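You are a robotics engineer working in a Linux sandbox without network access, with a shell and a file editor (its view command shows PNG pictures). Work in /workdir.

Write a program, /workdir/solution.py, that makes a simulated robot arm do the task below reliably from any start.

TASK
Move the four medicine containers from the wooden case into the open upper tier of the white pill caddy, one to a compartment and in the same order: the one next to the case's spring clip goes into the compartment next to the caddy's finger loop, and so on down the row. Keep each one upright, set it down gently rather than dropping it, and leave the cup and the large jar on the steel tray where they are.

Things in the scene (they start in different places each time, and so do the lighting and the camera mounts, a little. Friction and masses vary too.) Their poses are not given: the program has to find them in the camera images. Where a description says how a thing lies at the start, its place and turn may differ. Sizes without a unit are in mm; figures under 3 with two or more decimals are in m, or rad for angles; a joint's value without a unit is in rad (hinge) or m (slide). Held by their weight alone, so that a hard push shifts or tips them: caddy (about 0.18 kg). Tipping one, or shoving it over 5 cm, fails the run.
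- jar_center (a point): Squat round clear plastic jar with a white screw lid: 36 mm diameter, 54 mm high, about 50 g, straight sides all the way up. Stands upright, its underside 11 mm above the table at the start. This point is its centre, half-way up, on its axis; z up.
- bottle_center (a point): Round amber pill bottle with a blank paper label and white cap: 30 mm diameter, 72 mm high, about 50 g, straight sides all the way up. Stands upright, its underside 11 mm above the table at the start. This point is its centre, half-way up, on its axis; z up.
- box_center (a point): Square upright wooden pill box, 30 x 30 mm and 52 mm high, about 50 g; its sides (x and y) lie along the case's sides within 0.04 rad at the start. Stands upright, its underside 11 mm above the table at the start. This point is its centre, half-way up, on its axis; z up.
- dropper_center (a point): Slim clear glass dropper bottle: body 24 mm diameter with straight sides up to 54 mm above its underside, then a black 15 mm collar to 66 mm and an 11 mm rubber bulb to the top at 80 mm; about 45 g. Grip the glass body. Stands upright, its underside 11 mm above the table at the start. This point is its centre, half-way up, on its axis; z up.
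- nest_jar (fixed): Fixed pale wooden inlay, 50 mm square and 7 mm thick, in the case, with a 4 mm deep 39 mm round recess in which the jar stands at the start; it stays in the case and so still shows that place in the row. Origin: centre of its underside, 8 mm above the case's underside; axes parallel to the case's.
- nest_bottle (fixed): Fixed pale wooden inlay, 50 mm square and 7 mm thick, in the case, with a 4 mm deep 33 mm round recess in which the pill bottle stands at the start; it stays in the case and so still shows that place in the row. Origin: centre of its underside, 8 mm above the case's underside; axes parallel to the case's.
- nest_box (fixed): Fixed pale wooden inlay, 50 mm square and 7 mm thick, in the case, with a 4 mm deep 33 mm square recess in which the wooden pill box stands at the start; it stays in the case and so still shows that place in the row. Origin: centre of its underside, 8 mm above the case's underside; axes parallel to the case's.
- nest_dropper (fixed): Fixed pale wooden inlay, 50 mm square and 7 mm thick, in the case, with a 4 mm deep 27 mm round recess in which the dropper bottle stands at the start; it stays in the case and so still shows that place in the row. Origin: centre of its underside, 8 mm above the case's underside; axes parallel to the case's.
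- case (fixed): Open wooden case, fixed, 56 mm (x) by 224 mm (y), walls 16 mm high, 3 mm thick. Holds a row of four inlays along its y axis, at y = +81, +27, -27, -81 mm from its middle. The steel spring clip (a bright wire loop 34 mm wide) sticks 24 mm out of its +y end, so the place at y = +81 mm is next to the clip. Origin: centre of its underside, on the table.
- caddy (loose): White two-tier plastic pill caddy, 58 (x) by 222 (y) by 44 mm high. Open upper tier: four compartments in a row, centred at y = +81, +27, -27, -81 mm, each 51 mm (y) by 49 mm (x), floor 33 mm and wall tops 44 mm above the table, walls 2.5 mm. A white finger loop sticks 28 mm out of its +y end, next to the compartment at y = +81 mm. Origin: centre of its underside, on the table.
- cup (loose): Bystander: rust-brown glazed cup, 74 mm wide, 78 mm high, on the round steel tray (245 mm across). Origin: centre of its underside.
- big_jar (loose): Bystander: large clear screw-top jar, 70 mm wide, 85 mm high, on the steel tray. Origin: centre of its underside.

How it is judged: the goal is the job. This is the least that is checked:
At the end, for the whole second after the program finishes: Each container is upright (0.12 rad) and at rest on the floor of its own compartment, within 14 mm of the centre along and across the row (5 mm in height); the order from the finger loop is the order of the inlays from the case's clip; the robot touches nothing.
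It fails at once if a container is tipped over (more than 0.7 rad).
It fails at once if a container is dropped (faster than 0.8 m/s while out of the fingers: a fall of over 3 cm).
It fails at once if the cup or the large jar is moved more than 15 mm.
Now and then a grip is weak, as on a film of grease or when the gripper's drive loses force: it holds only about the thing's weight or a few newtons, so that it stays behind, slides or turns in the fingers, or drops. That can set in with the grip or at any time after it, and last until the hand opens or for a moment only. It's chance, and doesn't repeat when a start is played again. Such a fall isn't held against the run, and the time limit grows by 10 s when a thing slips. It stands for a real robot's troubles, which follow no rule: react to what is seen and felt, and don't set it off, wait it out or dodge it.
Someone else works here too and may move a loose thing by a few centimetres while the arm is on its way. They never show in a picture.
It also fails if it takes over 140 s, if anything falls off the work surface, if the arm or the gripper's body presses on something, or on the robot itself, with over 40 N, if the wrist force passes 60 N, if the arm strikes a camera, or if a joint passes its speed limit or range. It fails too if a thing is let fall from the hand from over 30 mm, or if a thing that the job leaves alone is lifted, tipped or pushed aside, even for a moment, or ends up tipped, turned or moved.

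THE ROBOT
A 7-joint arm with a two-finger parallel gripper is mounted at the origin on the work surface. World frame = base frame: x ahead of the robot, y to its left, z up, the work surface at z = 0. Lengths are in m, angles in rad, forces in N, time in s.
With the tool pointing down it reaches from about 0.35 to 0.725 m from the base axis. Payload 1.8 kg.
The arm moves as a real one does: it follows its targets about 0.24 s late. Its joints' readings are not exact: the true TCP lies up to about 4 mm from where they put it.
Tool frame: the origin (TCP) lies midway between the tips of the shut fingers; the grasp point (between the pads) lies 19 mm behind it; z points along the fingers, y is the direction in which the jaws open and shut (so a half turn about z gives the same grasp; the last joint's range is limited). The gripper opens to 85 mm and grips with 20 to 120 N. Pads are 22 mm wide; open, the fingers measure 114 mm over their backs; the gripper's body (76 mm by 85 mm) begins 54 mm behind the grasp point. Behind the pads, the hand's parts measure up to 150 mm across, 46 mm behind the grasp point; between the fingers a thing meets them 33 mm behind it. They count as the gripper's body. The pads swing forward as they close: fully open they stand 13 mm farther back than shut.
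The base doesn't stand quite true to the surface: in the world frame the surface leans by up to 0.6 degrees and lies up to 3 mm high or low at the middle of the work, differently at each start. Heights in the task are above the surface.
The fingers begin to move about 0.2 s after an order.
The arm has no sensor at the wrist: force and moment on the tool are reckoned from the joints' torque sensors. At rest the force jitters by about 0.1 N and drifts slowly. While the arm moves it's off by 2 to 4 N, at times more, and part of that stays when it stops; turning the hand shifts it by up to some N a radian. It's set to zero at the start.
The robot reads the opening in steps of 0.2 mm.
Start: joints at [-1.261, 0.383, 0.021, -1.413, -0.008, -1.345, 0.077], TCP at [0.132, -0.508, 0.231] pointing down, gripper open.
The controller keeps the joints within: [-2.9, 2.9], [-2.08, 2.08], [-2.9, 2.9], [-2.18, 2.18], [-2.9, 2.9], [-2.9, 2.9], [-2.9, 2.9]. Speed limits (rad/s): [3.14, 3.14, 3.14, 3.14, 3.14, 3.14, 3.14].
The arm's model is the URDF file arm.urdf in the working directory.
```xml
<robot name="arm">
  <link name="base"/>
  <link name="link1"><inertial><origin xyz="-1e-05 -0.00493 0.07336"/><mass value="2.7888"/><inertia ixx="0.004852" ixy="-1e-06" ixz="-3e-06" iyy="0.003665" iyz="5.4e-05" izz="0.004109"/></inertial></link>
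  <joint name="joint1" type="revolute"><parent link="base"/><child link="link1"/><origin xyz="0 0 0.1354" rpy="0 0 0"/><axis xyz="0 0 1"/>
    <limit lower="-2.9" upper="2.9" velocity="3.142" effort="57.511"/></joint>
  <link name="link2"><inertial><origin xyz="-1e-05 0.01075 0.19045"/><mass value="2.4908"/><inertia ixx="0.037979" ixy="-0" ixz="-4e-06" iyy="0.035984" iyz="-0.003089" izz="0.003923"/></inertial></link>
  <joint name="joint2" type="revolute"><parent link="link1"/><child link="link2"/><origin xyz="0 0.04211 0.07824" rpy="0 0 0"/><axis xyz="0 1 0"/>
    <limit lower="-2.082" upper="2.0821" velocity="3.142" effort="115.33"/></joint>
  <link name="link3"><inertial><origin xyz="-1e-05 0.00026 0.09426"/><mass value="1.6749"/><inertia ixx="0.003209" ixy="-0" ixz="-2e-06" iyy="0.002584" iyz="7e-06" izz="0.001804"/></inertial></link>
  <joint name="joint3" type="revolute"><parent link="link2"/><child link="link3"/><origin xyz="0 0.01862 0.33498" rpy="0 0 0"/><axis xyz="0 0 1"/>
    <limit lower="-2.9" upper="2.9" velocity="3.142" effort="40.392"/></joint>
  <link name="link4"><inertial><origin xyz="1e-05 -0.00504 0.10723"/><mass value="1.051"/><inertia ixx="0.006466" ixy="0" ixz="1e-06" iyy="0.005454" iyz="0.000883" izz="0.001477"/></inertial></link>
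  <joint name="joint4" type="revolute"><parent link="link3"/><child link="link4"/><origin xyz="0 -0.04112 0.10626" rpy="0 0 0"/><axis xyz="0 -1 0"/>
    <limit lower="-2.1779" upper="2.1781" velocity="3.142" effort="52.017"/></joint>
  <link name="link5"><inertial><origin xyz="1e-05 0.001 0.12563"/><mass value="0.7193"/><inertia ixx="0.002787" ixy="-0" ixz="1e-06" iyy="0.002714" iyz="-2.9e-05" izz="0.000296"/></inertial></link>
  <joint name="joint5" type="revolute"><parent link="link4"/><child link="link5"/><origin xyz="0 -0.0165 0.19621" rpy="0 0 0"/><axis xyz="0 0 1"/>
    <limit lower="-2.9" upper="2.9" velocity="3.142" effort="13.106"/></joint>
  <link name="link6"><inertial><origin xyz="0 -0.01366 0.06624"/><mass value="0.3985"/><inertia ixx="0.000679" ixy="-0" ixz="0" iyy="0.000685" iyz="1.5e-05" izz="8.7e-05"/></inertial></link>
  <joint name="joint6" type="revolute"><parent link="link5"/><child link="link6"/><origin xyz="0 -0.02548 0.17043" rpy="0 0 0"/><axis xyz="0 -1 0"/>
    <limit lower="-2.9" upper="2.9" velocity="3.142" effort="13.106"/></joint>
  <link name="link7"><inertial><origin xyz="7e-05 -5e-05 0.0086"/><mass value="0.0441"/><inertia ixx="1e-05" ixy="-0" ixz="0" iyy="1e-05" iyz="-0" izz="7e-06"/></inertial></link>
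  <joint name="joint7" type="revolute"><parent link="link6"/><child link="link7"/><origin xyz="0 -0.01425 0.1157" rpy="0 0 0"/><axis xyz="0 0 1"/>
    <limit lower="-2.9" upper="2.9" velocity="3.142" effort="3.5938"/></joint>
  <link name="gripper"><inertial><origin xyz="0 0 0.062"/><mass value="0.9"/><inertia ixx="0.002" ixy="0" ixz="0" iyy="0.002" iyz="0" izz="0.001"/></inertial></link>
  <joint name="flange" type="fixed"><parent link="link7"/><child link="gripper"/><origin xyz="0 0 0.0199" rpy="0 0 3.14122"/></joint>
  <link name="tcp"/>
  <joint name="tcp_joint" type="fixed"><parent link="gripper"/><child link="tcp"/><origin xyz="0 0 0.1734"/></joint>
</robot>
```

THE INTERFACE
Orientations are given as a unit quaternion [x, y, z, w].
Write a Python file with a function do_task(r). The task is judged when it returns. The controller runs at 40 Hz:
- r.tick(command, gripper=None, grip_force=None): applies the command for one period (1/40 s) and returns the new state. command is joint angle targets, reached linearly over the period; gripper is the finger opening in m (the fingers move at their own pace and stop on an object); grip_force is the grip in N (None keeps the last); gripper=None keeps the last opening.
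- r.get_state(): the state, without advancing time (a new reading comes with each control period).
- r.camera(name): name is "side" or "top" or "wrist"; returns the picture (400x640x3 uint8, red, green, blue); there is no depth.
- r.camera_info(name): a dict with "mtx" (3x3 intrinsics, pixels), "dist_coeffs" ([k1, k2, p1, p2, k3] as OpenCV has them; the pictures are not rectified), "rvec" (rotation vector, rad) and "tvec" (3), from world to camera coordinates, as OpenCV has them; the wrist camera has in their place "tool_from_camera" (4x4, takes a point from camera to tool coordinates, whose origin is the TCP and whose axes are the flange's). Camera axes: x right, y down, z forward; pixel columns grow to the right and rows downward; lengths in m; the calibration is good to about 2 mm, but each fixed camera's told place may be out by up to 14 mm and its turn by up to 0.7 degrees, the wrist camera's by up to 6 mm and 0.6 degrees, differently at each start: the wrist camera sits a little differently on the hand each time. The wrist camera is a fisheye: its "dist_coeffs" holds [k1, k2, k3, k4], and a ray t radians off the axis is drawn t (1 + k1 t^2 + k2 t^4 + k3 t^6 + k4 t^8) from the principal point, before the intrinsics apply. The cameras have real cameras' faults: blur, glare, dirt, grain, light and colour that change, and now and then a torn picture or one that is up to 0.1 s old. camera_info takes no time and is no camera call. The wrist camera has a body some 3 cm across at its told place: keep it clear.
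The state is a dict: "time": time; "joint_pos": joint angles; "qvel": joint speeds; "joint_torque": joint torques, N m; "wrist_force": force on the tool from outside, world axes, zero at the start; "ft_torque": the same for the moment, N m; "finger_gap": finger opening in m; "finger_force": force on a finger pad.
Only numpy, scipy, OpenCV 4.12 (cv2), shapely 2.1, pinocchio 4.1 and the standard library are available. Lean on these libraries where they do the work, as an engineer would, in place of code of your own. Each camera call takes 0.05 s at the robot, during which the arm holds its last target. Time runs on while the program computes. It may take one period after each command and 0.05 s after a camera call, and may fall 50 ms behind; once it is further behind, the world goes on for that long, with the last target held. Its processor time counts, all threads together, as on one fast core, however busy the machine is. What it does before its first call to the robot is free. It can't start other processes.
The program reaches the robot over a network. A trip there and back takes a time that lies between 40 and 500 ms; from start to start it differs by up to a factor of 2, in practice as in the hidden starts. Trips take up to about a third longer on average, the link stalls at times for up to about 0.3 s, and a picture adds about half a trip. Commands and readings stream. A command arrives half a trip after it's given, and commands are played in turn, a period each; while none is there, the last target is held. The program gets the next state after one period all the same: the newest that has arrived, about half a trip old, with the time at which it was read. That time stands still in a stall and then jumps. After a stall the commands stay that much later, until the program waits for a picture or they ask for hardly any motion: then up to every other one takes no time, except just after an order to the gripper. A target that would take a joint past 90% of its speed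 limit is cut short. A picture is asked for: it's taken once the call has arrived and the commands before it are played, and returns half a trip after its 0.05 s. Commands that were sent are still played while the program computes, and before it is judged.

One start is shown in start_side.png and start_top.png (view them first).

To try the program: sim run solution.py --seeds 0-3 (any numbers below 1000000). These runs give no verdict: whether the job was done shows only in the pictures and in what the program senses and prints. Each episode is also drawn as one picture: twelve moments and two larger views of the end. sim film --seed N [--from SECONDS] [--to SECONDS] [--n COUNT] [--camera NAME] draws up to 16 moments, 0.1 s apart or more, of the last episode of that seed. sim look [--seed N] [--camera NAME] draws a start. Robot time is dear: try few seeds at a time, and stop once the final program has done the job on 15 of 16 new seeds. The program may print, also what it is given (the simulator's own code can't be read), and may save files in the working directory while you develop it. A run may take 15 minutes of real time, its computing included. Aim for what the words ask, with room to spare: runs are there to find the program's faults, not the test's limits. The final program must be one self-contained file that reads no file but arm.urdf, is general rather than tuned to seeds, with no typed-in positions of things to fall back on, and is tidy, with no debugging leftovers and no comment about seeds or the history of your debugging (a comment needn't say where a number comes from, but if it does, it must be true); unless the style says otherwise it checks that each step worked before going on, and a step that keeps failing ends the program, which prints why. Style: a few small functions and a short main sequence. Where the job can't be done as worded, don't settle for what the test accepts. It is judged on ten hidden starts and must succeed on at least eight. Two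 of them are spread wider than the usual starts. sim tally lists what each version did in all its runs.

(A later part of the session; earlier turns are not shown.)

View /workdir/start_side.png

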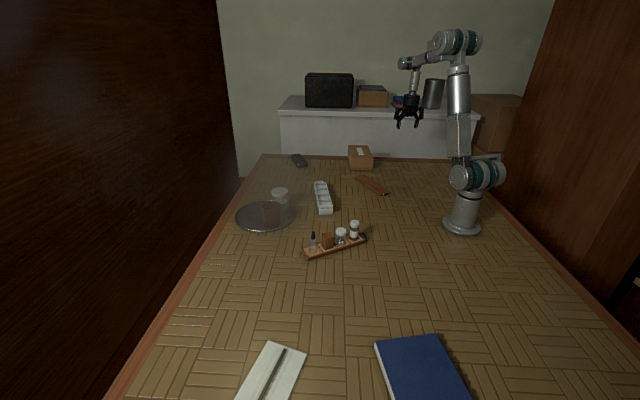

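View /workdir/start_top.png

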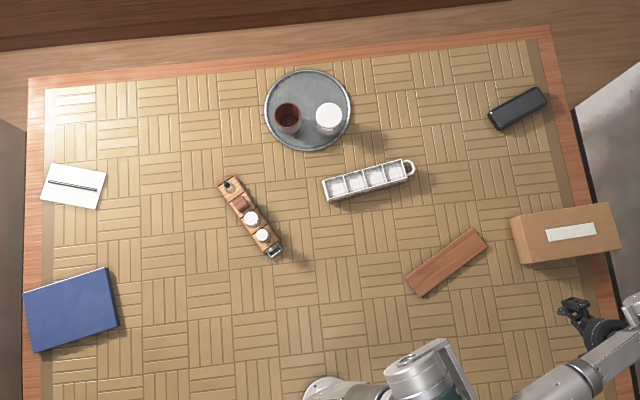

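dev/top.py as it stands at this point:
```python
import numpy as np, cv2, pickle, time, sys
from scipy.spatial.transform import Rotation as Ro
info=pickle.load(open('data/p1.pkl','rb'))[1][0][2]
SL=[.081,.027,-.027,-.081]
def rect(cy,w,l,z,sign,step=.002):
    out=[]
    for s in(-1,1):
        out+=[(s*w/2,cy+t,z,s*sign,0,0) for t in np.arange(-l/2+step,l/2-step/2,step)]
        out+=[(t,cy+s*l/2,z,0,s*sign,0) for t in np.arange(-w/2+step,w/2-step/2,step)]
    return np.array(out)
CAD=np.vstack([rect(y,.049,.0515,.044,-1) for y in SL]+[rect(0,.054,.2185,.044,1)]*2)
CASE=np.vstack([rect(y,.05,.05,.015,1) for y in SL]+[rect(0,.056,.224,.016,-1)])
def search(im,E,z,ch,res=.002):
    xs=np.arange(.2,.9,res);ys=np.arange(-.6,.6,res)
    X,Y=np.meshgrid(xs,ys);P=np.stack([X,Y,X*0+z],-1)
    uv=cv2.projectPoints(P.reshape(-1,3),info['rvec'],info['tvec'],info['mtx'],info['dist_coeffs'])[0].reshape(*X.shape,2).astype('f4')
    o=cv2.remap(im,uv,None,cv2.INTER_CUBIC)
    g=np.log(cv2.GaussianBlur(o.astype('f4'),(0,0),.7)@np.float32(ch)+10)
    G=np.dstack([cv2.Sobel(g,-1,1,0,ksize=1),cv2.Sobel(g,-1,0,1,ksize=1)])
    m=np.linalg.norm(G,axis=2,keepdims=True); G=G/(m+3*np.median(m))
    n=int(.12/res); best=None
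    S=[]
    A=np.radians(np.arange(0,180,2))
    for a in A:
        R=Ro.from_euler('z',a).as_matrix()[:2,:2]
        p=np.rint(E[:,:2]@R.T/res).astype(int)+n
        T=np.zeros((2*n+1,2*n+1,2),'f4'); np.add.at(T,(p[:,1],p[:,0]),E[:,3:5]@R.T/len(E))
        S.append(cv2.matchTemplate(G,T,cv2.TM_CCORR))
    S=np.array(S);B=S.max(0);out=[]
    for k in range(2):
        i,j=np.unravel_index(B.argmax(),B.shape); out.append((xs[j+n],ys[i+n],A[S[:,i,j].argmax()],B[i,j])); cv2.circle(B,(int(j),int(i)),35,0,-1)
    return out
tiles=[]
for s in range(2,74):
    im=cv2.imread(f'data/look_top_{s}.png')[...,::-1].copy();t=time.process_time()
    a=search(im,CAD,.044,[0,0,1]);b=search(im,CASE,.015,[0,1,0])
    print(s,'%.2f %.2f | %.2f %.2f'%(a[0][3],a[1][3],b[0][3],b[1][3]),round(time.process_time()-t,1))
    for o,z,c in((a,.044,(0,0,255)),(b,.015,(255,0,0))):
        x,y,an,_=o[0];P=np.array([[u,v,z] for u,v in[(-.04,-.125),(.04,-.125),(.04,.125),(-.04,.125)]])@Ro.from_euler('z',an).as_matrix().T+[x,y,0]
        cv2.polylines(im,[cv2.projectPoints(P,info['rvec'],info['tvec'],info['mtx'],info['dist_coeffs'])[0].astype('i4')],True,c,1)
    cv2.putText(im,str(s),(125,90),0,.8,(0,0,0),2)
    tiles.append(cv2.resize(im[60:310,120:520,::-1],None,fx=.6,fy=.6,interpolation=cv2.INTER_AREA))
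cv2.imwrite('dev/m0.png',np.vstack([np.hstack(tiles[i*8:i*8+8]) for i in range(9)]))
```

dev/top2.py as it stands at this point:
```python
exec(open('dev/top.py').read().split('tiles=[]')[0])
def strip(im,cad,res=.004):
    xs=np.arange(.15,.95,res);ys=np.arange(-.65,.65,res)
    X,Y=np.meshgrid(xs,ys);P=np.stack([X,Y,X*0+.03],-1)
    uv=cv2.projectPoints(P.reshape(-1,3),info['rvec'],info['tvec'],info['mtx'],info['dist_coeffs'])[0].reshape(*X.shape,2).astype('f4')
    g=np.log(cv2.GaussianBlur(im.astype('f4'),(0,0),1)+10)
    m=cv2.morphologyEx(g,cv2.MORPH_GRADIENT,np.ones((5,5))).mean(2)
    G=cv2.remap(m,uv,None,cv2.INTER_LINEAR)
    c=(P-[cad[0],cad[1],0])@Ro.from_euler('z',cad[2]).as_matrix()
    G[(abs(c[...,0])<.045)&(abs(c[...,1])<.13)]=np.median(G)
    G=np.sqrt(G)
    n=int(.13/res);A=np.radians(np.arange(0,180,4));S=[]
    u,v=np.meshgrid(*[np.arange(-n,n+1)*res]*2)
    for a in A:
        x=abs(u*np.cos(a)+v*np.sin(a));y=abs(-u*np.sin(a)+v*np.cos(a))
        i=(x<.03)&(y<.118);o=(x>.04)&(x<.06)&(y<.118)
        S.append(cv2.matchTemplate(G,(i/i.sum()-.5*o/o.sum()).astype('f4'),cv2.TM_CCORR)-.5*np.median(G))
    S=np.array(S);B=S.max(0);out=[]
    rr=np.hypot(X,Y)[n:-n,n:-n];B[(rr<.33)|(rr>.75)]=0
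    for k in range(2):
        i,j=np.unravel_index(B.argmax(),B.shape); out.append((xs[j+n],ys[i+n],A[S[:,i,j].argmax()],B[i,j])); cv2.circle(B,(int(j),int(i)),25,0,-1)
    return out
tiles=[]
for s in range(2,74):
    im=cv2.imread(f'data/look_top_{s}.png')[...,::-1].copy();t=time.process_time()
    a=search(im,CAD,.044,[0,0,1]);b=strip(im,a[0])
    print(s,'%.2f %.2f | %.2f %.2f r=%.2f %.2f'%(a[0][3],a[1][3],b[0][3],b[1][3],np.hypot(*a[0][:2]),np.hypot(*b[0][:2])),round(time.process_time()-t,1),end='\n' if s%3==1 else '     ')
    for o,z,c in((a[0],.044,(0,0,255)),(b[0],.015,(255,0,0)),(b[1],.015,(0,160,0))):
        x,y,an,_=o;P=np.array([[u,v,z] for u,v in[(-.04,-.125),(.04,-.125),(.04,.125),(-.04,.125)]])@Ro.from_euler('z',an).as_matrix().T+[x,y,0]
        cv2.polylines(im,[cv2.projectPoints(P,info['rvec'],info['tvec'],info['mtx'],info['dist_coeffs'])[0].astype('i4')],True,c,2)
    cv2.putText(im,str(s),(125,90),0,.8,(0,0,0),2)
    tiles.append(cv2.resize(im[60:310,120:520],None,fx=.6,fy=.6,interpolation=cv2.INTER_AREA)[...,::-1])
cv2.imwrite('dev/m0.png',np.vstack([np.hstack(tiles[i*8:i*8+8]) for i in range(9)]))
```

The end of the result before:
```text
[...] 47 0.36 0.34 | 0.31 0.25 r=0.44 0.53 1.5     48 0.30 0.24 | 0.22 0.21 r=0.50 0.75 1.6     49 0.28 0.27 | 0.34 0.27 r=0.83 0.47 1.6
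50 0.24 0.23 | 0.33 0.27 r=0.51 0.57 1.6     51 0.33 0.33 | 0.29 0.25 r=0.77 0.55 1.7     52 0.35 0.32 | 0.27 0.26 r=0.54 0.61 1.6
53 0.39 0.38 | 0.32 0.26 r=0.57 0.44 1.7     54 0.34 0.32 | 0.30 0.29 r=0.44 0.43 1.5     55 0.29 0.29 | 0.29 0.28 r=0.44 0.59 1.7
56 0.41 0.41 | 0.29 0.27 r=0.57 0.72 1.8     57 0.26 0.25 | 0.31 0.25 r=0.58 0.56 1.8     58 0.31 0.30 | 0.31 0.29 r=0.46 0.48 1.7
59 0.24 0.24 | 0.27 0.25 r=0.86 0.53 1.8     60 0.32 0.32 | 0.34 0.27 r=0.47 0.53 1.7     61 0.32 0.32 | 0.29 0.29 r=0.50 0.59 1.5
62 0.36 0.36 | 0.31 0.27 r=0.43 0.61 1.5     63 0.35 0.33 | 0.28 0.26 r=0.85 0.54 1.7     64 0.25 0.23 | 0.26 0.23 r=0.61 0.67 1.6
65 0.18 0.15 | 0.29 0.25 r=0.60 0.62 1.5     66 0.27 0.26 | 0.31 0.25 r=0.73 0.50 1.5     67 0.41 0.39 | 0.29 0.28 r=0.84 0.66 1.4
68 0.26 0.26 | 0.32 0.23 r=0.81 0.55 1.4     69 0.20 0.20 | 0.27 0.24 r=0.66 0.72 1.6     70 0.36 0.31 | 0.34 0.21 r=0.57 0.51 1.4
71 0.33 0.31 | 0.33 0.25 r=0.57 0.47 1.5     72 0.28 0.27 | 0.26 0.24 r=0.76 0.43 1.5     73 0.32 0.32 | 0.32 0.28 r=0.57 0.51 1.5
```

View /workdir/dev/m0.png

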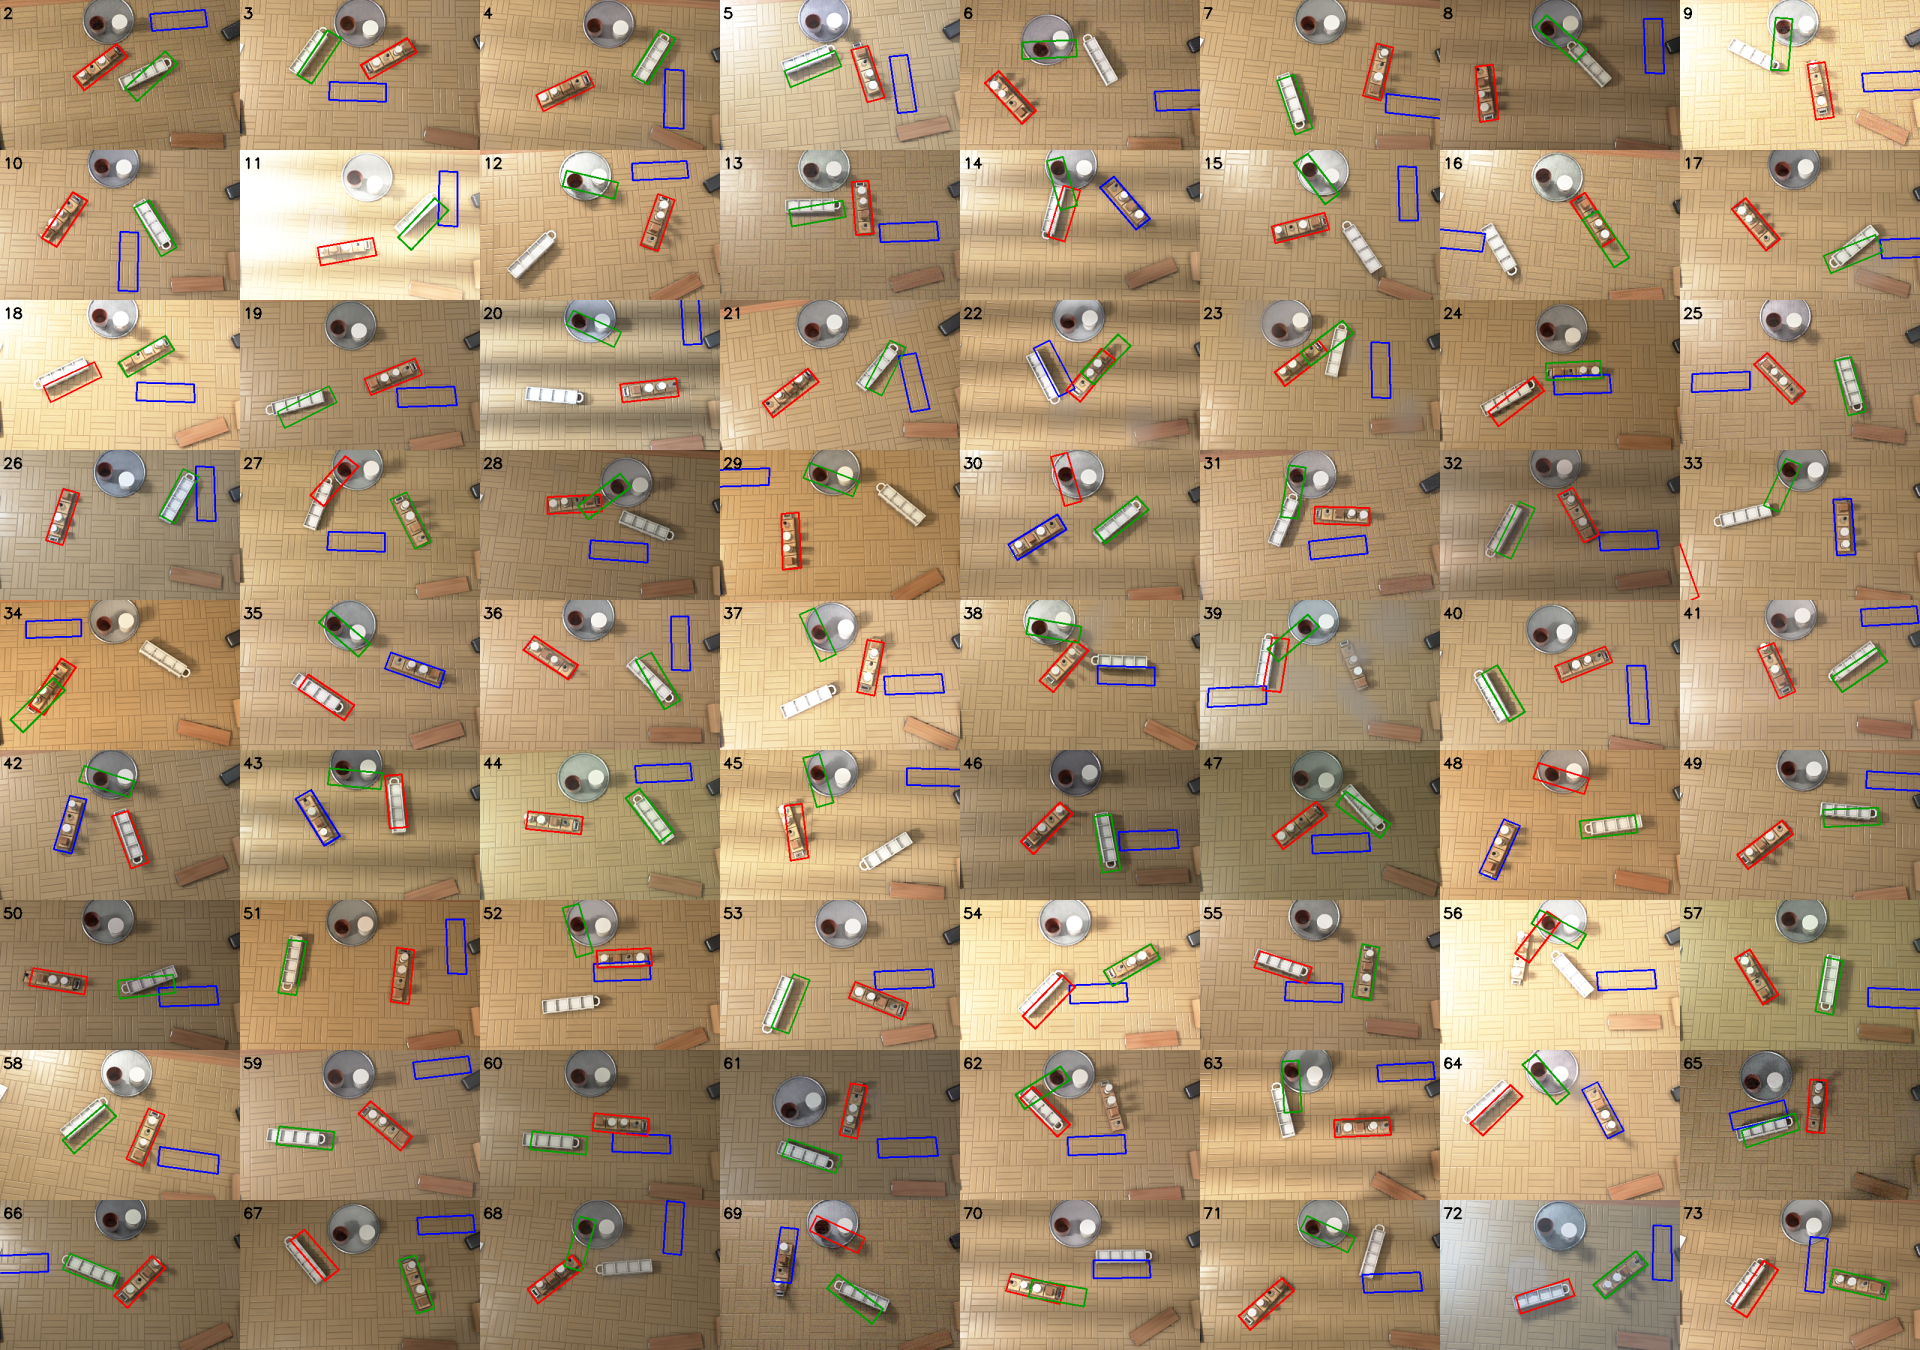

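```bash
cd /workdir; sed -i 's|E\[:,3:5\]@R.T/len(E)|-E[:,3:5]@R.T/len(E)|' dev/top.py
sed -e 's/b=strip(im,a\[0\])/b=search(im,CASE,.015,[0,1,0])/' dev/top2.py > dev/top3.py; python3 dev/top3.py
```

View /workdir/dev/m0.png

```text
2 0.42 0.24 | 0.33 0.31 r=0.53 0.58 3.0     3 0.50 0.28 | 0.33 0.32 r=0.67 0.38 2.7     4 0.50 0.30 | 0.47 0.36 r=0.63 0.64 2.9
5 0.39 0.28 | 0.37 0.35 r=0.62 0.55 2.9     6 0.27 0.25 | 0.30 0.28 r=0.59 0.60 2.9     7 0.52 0.29 | 0.34 0.33 r=0.44 0.88 2.7
8 0.34 0.26 | 0.44 0.34 r=0.58 0.59 2.8     9 0.28 0.23 | 0.33 0.33 r=0.66 0.86 2.8     10 0.38 0.26 | 0.44 0.35 r=0.55 0.56 2.9
11 0.45 0.30 | 0.45 0.43 r=0.62 0.85 2.9     12 0.44 0.32 | 0.31 0.31 r=0.50 0.87 3.0     13 0.50 0.31 | 0.29 0.26 r=0.63 0.63 2.9
14 0.42 0.23 | 0.43 0.30 r=0.61 0.66 2.9     15 0.45 0.25 | 0.44 0.36 r=0.45 0.46 2.9     16 0.43 0.23 | 0.34 0.31 r=0.51 0.56 2.9
17 0.43 0.27 | 0.40 0.29 r=0.49 0.49 2.7     18 0.44 0.24 | 0.37 0.37 r=0.60 0.37 2.6     19 0.46 0.30 | 0.38 0.37 r=0.49 0.89 2.6
20 0.33 0.25 | 0.34 0.34 r=0.49 0.66 2.5     21 0.52 0.29 | 0.33 0.32 r=0.57 0.51 2.8     22 0.47 0.29 | 0.28 0.28 r=0.55 0.55 2.8
23 0.45 0.28 | 0.39 0.38 r=0.63 0.64 2.9     24 0.55 0.29 | 0.39 0.37 r=0.49 0.54 2.8     25 0.38 0.26 | 0.47 0.35 r=0.54 0.54 2.8
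26 0.48 0.29 | 0.42 0.37 r=0.69 0.69 2.9     27 0.54 0.31 | 0.36 0.35 r=0.65 0.45 3.1     28 0.38 0.24 | 0.45 0.41 r=0.55 0.56 2.9
29 0.30 0.28 | 0.36 0.32 r=0.50 0.50 2.4     30 0.43 0.29 | 0.38 0.28 r=0.56 0.51 2.6     31 0.42 0.24 | 0.38 0.29 r=0.57 0.58 2.7
32 0.39 0.28 | 0.30 0.28 r=0.57 0.58 3.0     33 0.36 0.31 | 0.26 0.25 r=0.62 0.55 2.9     34 0.35 0.31 | 0.48 0.39 r=0.62 0.64 2.9
35 0.42 0.25 | 0.39 0.27 r=0.49 0.60 2.8     36 0.40 0.25 | 0.44 0.33 r=0.55 0.55 2.8     37 0.31 0.28 | 0.37 0.34 r=0.43 0.91 2.8
38 0.51 0.28 | 0.37 0.33 r=0.61 0.61 2.7     39 0.44 0.27 | 0.38 0.38 r=0.63 0.55 2.3     40 0.49 0.29 | 0.40 0.38 r=0.53 0.58 2.4
41 0.48 0.31 | 0.28 0.28 r=0.63 0.80 2.2     42 0.43 0.24 | 0.40 0.35 r=0.48 0.48 2.1     43 0.26 0.24 | 0.26 0.25 r=0.61 0.47 2.0
44 0.33 0.30 | 0.41 0.33 r=0.59 0.60 2.1     45 0.47 0.28 | 0.34 0.30 r=0.45 0.46 2.1     46 0.45 0.27 | 0.43 0.31 r=0.48 0.48 2.2
47 0.27 0.24 | 0.32 0.27 r=0.53 0.53 2.0     48 0.44 0.28 | 0.38 0.28 r=0.57 0.50 2.0     49 0.50 0.29 | 0.32 0.32 r=0.62 0.63 2.0
50 0.42 0.26 | 0.29 0.28 r=0.52 0.62 2.0     51 0.47 0.29 | 0.37 0.34 r=0.67 0.57 2.2     52 0.45 0.26 | 0.40 0.37 r=0.42 0.60 2.5
53 0.43 0.30 | 0.39 0.35 r=0.49 0.43 2.7     54 0.38 0.25 | 0.35 0.34 r=0.47 0.37 2.9     55 0.52 0.28 | 0.38 0.35 r=0.61 0.62 2.7
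56 0.32 0.31 | 0.44 0.41 r=0.63 0.57 3.2     57 0.47 0.25 | 0.36 0.30 r=0.52 0.52 3.1     58 0.46 0.28 | 0.36 0.35 r=0.58 0.51 3.1
59 0.27 0.22 | 0.32 0.28 r=0.56 0.53 2.4     60 0.49 0.26 | 0.38 0.36 r=0.51 0.52 2.5     61 0.48 0.28 | 0.39 0.35 r=0.43 0.43 2.7
62 0.46 0.33 | 0.42 0.37 r=0.63 0.64 2.5     63 0.40 0.30 | 0.31 0.31 r=0.60 0.59 2.4     64 0.36 0.28 | 0.32 0.28 r=0.72 0.61 2.4
65 0.17 0.13 | 0.22 0.18 r=0.54 0.55 2.6     66 0.36 0.22 | 0.33 0.28 r=0.56 0.52 2.5     67 0.37 0.25 | 0.35 0.33 r=0.64 0.85 2.3
68 0.45 0.28 | 0.33 0.32 r=0.57 0.56 2.4     69 0.41 0.23 | 0.32 0.31 r=0.44 0.45 2.3     70 0.50 0.29 | 0.40 0.37 r=0.63 0.65 2.5
71 0.42 0.24 | 0.35 0.35 r=0.66 0.66 2.7     72 0.40 0.30 | 0.33 0.31 r=0.44 0.83 2.7     73 0.54 0.29 | 0.38 0.38 r=0.54 0.55 2.3
```

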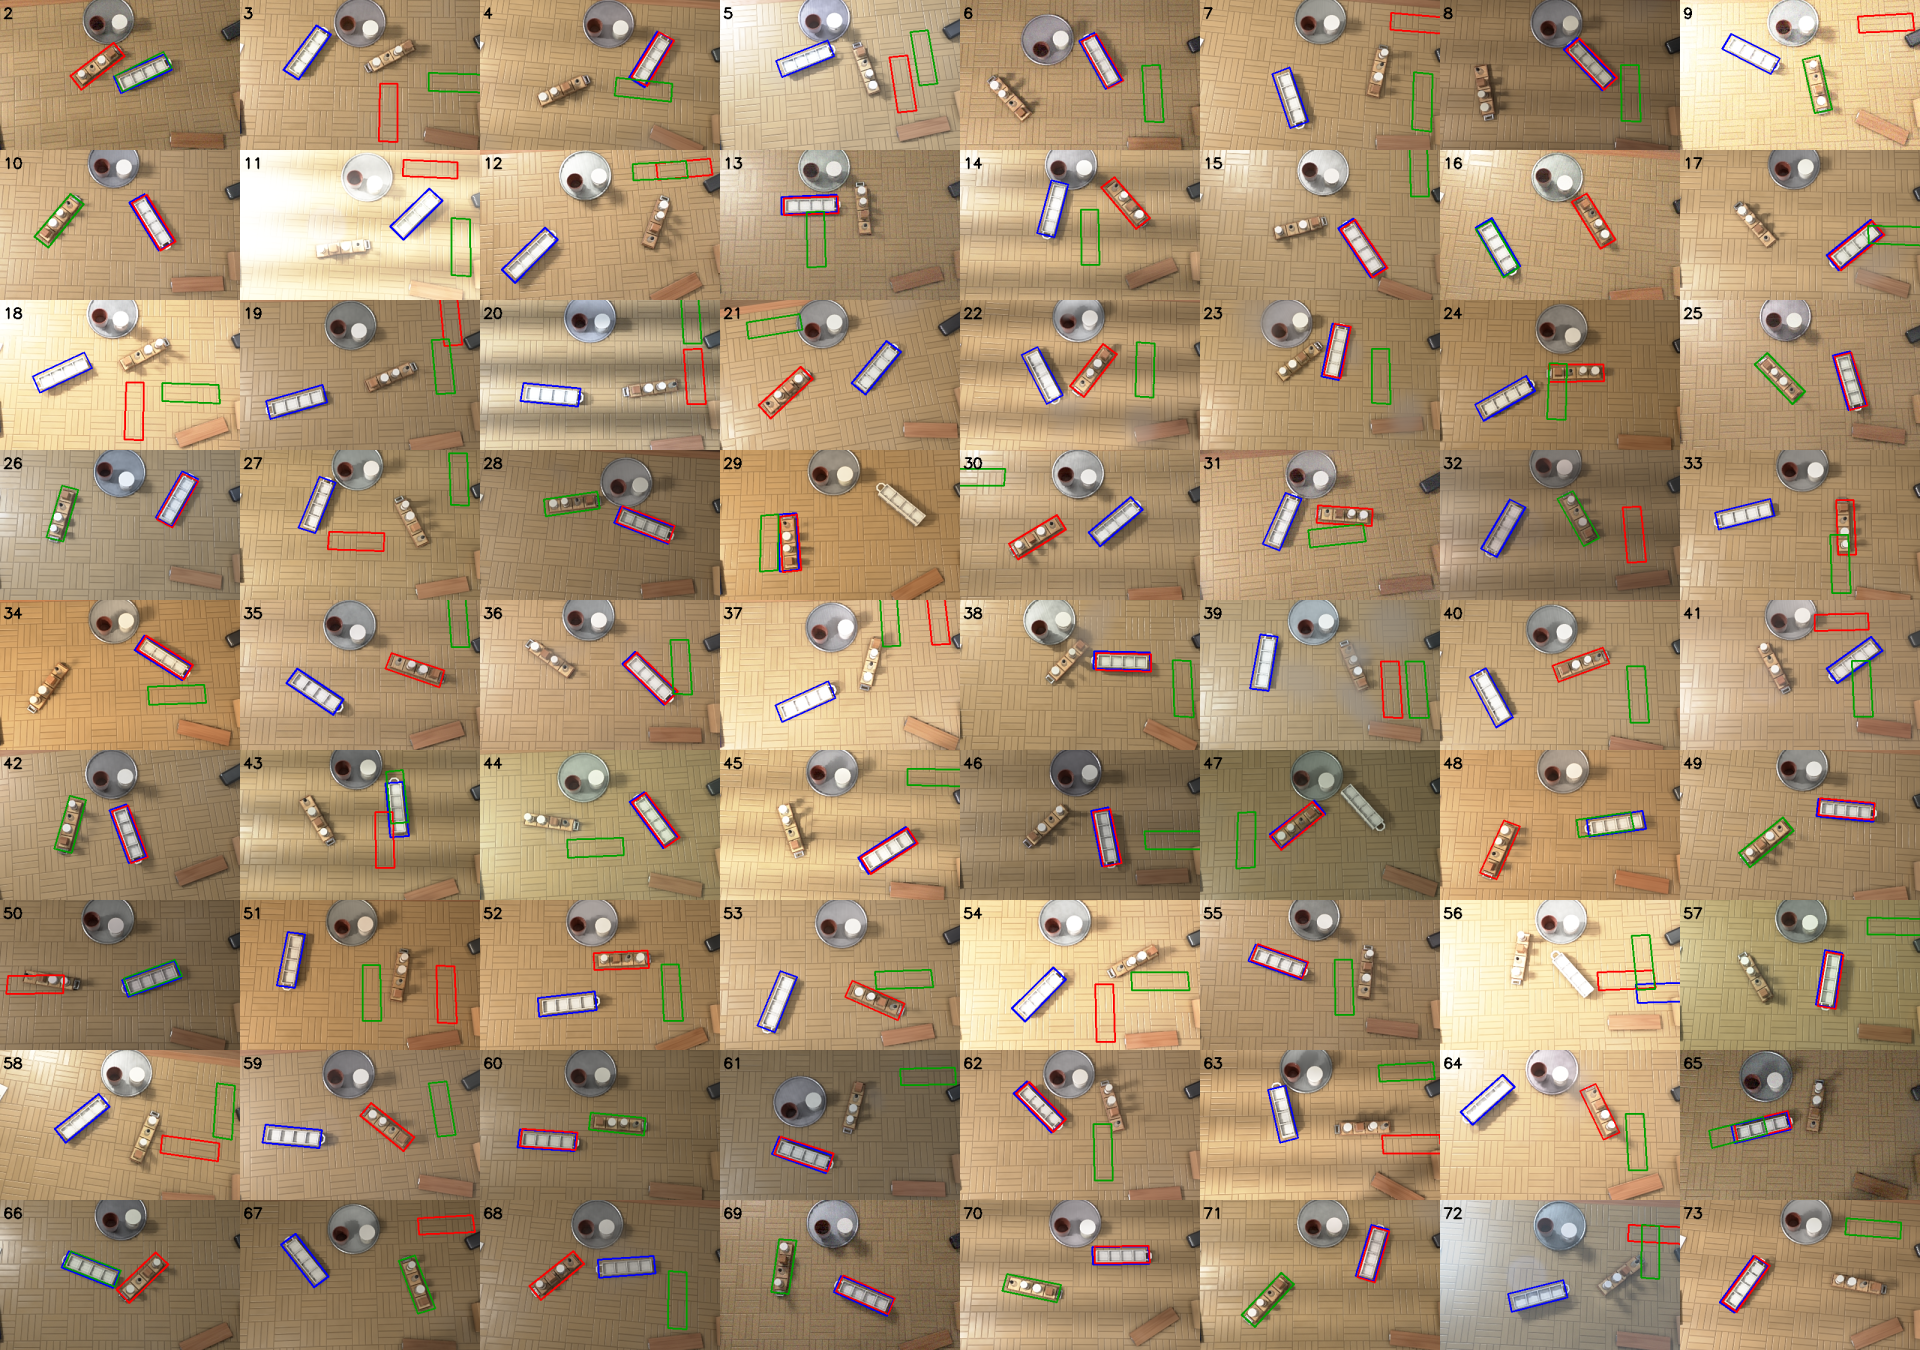

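```bash
cd /workdir; cat > dev/top4.py <<'E'
exec(open('dev/top.py').read().split('tiles=[]')[0])
from scipy.ndimage import map_coordinates
res=.005
xs=np.arange(.15,.95,res);ys=np.arange(-.65,.65,res)
X,Y=np.meshgrid(xs,ys);P=np.stack([X,Y,X*0+.03],-1)
uv=cv2.projectPoints(P.reshape(-1,3),info['rvec'],info['tvec'],info['mtx'],info['dist_coeffs'])[0].reshape(*X.shape,2).astype('f4')
def strips(G):
    G=cv2.remap(G,uv,None,cv2.INTER_LINEAR)
    u,v=np.meshgrid(*[np.arange(-26,27)*res]*2);S=[];A=np.radians(np.arange(0,180,5))
    mean=lambda m:cv2.filter2D(G,-1,m/m.sum())
    for a in A:
        x=u*np.cos(a)+v*np.sin(a);y=-u*np.sin(a)+v*np.cos(a)
        cells=np.array([mean((abs(x)<.028)&(abs(y-s)<.03)) for s in SL])
        fl=np.array([mean((abs(x-s)<.01)&(abs(y)<.11)) for s in(-.052,.052)])
        S.append((cells.min(0)+cells.mean(0))/2-fl.mean(0)*.5-fl.max(0)*.5)
    S=np.array(S);B=S.max(0);rr=np.hypot(X,Y);B[(rr<.33)|(rr>.75)]=0
    return B,A[S.argmax(0)]
def peaks(B,A):
    out=[];B=B.copy()
    for k in range(2):
        i,j=np.unravel_index(B.argmax(),B.shape); out.append((xs[j],ys[i],A[i,j],B[i,j])); cv2.circle(B,(int(j),int(i)),18,0,-1)
    return out
tiles=[]
for s in range(2,74):
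    im=cv2.imread(f'data/look_top_{s}.png')[...,::-1].copy();t=time.process_time()
    g=np.log(cv2.GaussianBlur(im.astype('f4'),(0,0),1)+10)
    W,Aw=strips(2*g[...,2]-g[...,0]); a=peaks(W,Aw)
    m=np.sqrt(cv2.morphologyEx(g,cv2.MORPH_GRADIENT,np.ones((5,5))).mean(2))
    B,Ab=strips(m); B[np.hypot(X-a[0][0],Y-a[0][1])<.07]=0; b=peaks(B,Ab)
    print(s,'%.2f %.2f | %.2f %.2f'%(a[0][3],a[1][3],b[0][3],b[1][3]),round(time.process_time()-t,1),end='\n' if s%4==1 else '     ')
    for o,z,c in((a[0],.03,(0,0,255)),(b[0],.03,(255,0,0))):
        x,y,an,_=o;P=np.array([[u,v,z] for u,v in[(-.04,-.125),(.04,-.125),(.04,.125),(-.04,.125)]])@Ro.from_euler('z',an).as_matrix().T+[x,y,0]
        cv2.polylines(im,[cv2.projectPoints(P,info['rvec'],info['tvec'],info['mtx'],info['dist_coeffs'])[0].astype('i4')],True,c,2)
    cv2.putText(im,str(s),(125,90),0,.8,(0,0,0),2)
    tiles.append(cv2.resize(im[60:310,120:520],None,fx=.6,fy=.6,interpolation=cv2.INTER_AREA)[...,::-1])
cv2.imwrite('dev/m0.png',np.vstack([np.hstack(tiles[i*8:i*8+8]) for i in range(9)]))
E
python3 dev/top4.py
```

View /workdir/dev/m0.png

```text
2 1.04 0.48 | 0.29 0.22 1.3     3 1.00 0.51 | 0.29 0.23 1.4     4 1.04 0.62 | 0.23 0.21 1.4     5 0.63 0.31 | 0.24 0.21 1.5
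6 1.09 0.52 | 0.27 0.24 1.6     7 1.02 0.54 | 0.23 0.23 1.6     8 0.97 0.70 | 0.25 0.24 1.7     9 0.47 0.37 | 0.28 0.26 1.5
10 1.03 0.64 | 0.24 0.23 1.4     11 0.56 0.32 | 0.20 0.13 1.4     12 0.97 0.38 | 0.25 0.20 1.5     13 0.82 0.35 | 0.22 0.19 1.5
14 0.86 0.61 | 0.25 0.19 1.5     15 0.97 0.47 | 0.24 0.22 1.5     16 0.89 0.55 | 0.29 0.21 1.5     17 0.91 0.39 | 0.26 0.22 1.7
18 0.64 0.37 | 0.27 0.27 1.5     19 0.82 0.52 | 0.29 0.19 1.4     20 0.76 0.52 | 0.27 0.19 1.6     21 1.02 0.43 | 0.40 0.34 1.3
22 1.03 0.50 | 0.28 0.23 1.4     23 1.00 0.53 | 0.26 0.20 1.5     24 0.98 0.53 | 0.35 0.26 1.4     25 0.87 0.40 | 0.32 0.22 1.5
26 0.99 0.56 | 0.26 0.25 1.5     27 0.99 0.60 | 0.33 0.25 1.4     28 0.90 0.49 | 0.31 0.23 1.5     29 1.15 0.46 | 0.25 0.22 1.3
30 1.03 0.42 | 0.27 0.26 1.1     31 0.93 0.56 | 0.31 0.25 1.1     32 0.67 0.40 | 0.24 0.17 1.1     33 0.98 0.45 | 0.24 0.22 1.1
34 1.09 0.49 | 0.31 0.29 1.1     35 0.83 0.41 | 0.27 0.23 1.1     36 1.01 0.71 | 0.27 0.22 1.5     37 0.73 0.37 | 0.21 0.20 1.5
38 0.91 0.38 | 0.26 0.24 1.5     39 0.86 0.52 | 0.21 0.18 1.5     40 0.97 0.47 | 0.33 0.22 1.5     41 0.95 0.33 | 0.20 0.19 1.5
42 0.93 0.38 | 0.26 0.24 1.5     43 0.99 0.40 | 0.26 0.24 1.5     44 0.92 0.31 | 0.29 0.19 1.3     45 0.79 0.49 | 0.26 0.19 1.4
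46 1.02 0.46 | 0.31 0.28 1.5     47 1.05 0.45 | 0.28 0.22 1.5     48 1.02 0.36 | 0.28 0.21 1.5     49 0.95 0.54 | 0.28 0.26 1.6
50 0.91 0.50 | 0.33 0.25 1.6     51 1.03 0.58 | 0.26 0.24 1.6     52 0.99 0.53 | 0.33 0.27 1.5     53 0.94 0.61 | 0.30 0.22 1.5
54 0.77 0.47 | 0.27 0.27 1.5     55 0.86 0.51 | 0.26 0.25 1.5     56 0.73 0.45 | 0.28 0.25 1.5     57 0.97 0.35 | 0.27 0.24 1.5
58 0.86 0.59 | 0.26 0.20 1.5     59 0.77 0.31 | 0.24 0.22 1.5     60 0.78 0.56 | 0.33 0.23 1.5     61 0.89 0.50 | 0.27 0.24 1.5
62 0.89 0.58 | 0.23 0.23 1.5     63 0.98 0.45 | 0.25 0.24 1.5     64 0.60 0.35 | 0.24 0.21 1.5     65 1.06 0.44 | 0.26 0.23 1.5
66 0.85 0.36 | 0.26 0.25 1.7     67 1.10 0.49 | 0.24 0.23 1.6     68 0.70 0.43 | 0.28 0.18 1.4     69 1.02 0.39 | 0.29 0.19 1.7
70 0.94 0.50 | 0.33 0.26 1.5     71 1.04 0.43 | 0.30 0.25 1.5     72 0.51 0.24 | 0.17 0.17 1.5     73 1.02 0.52 | 0.25 0.23 1.6
```

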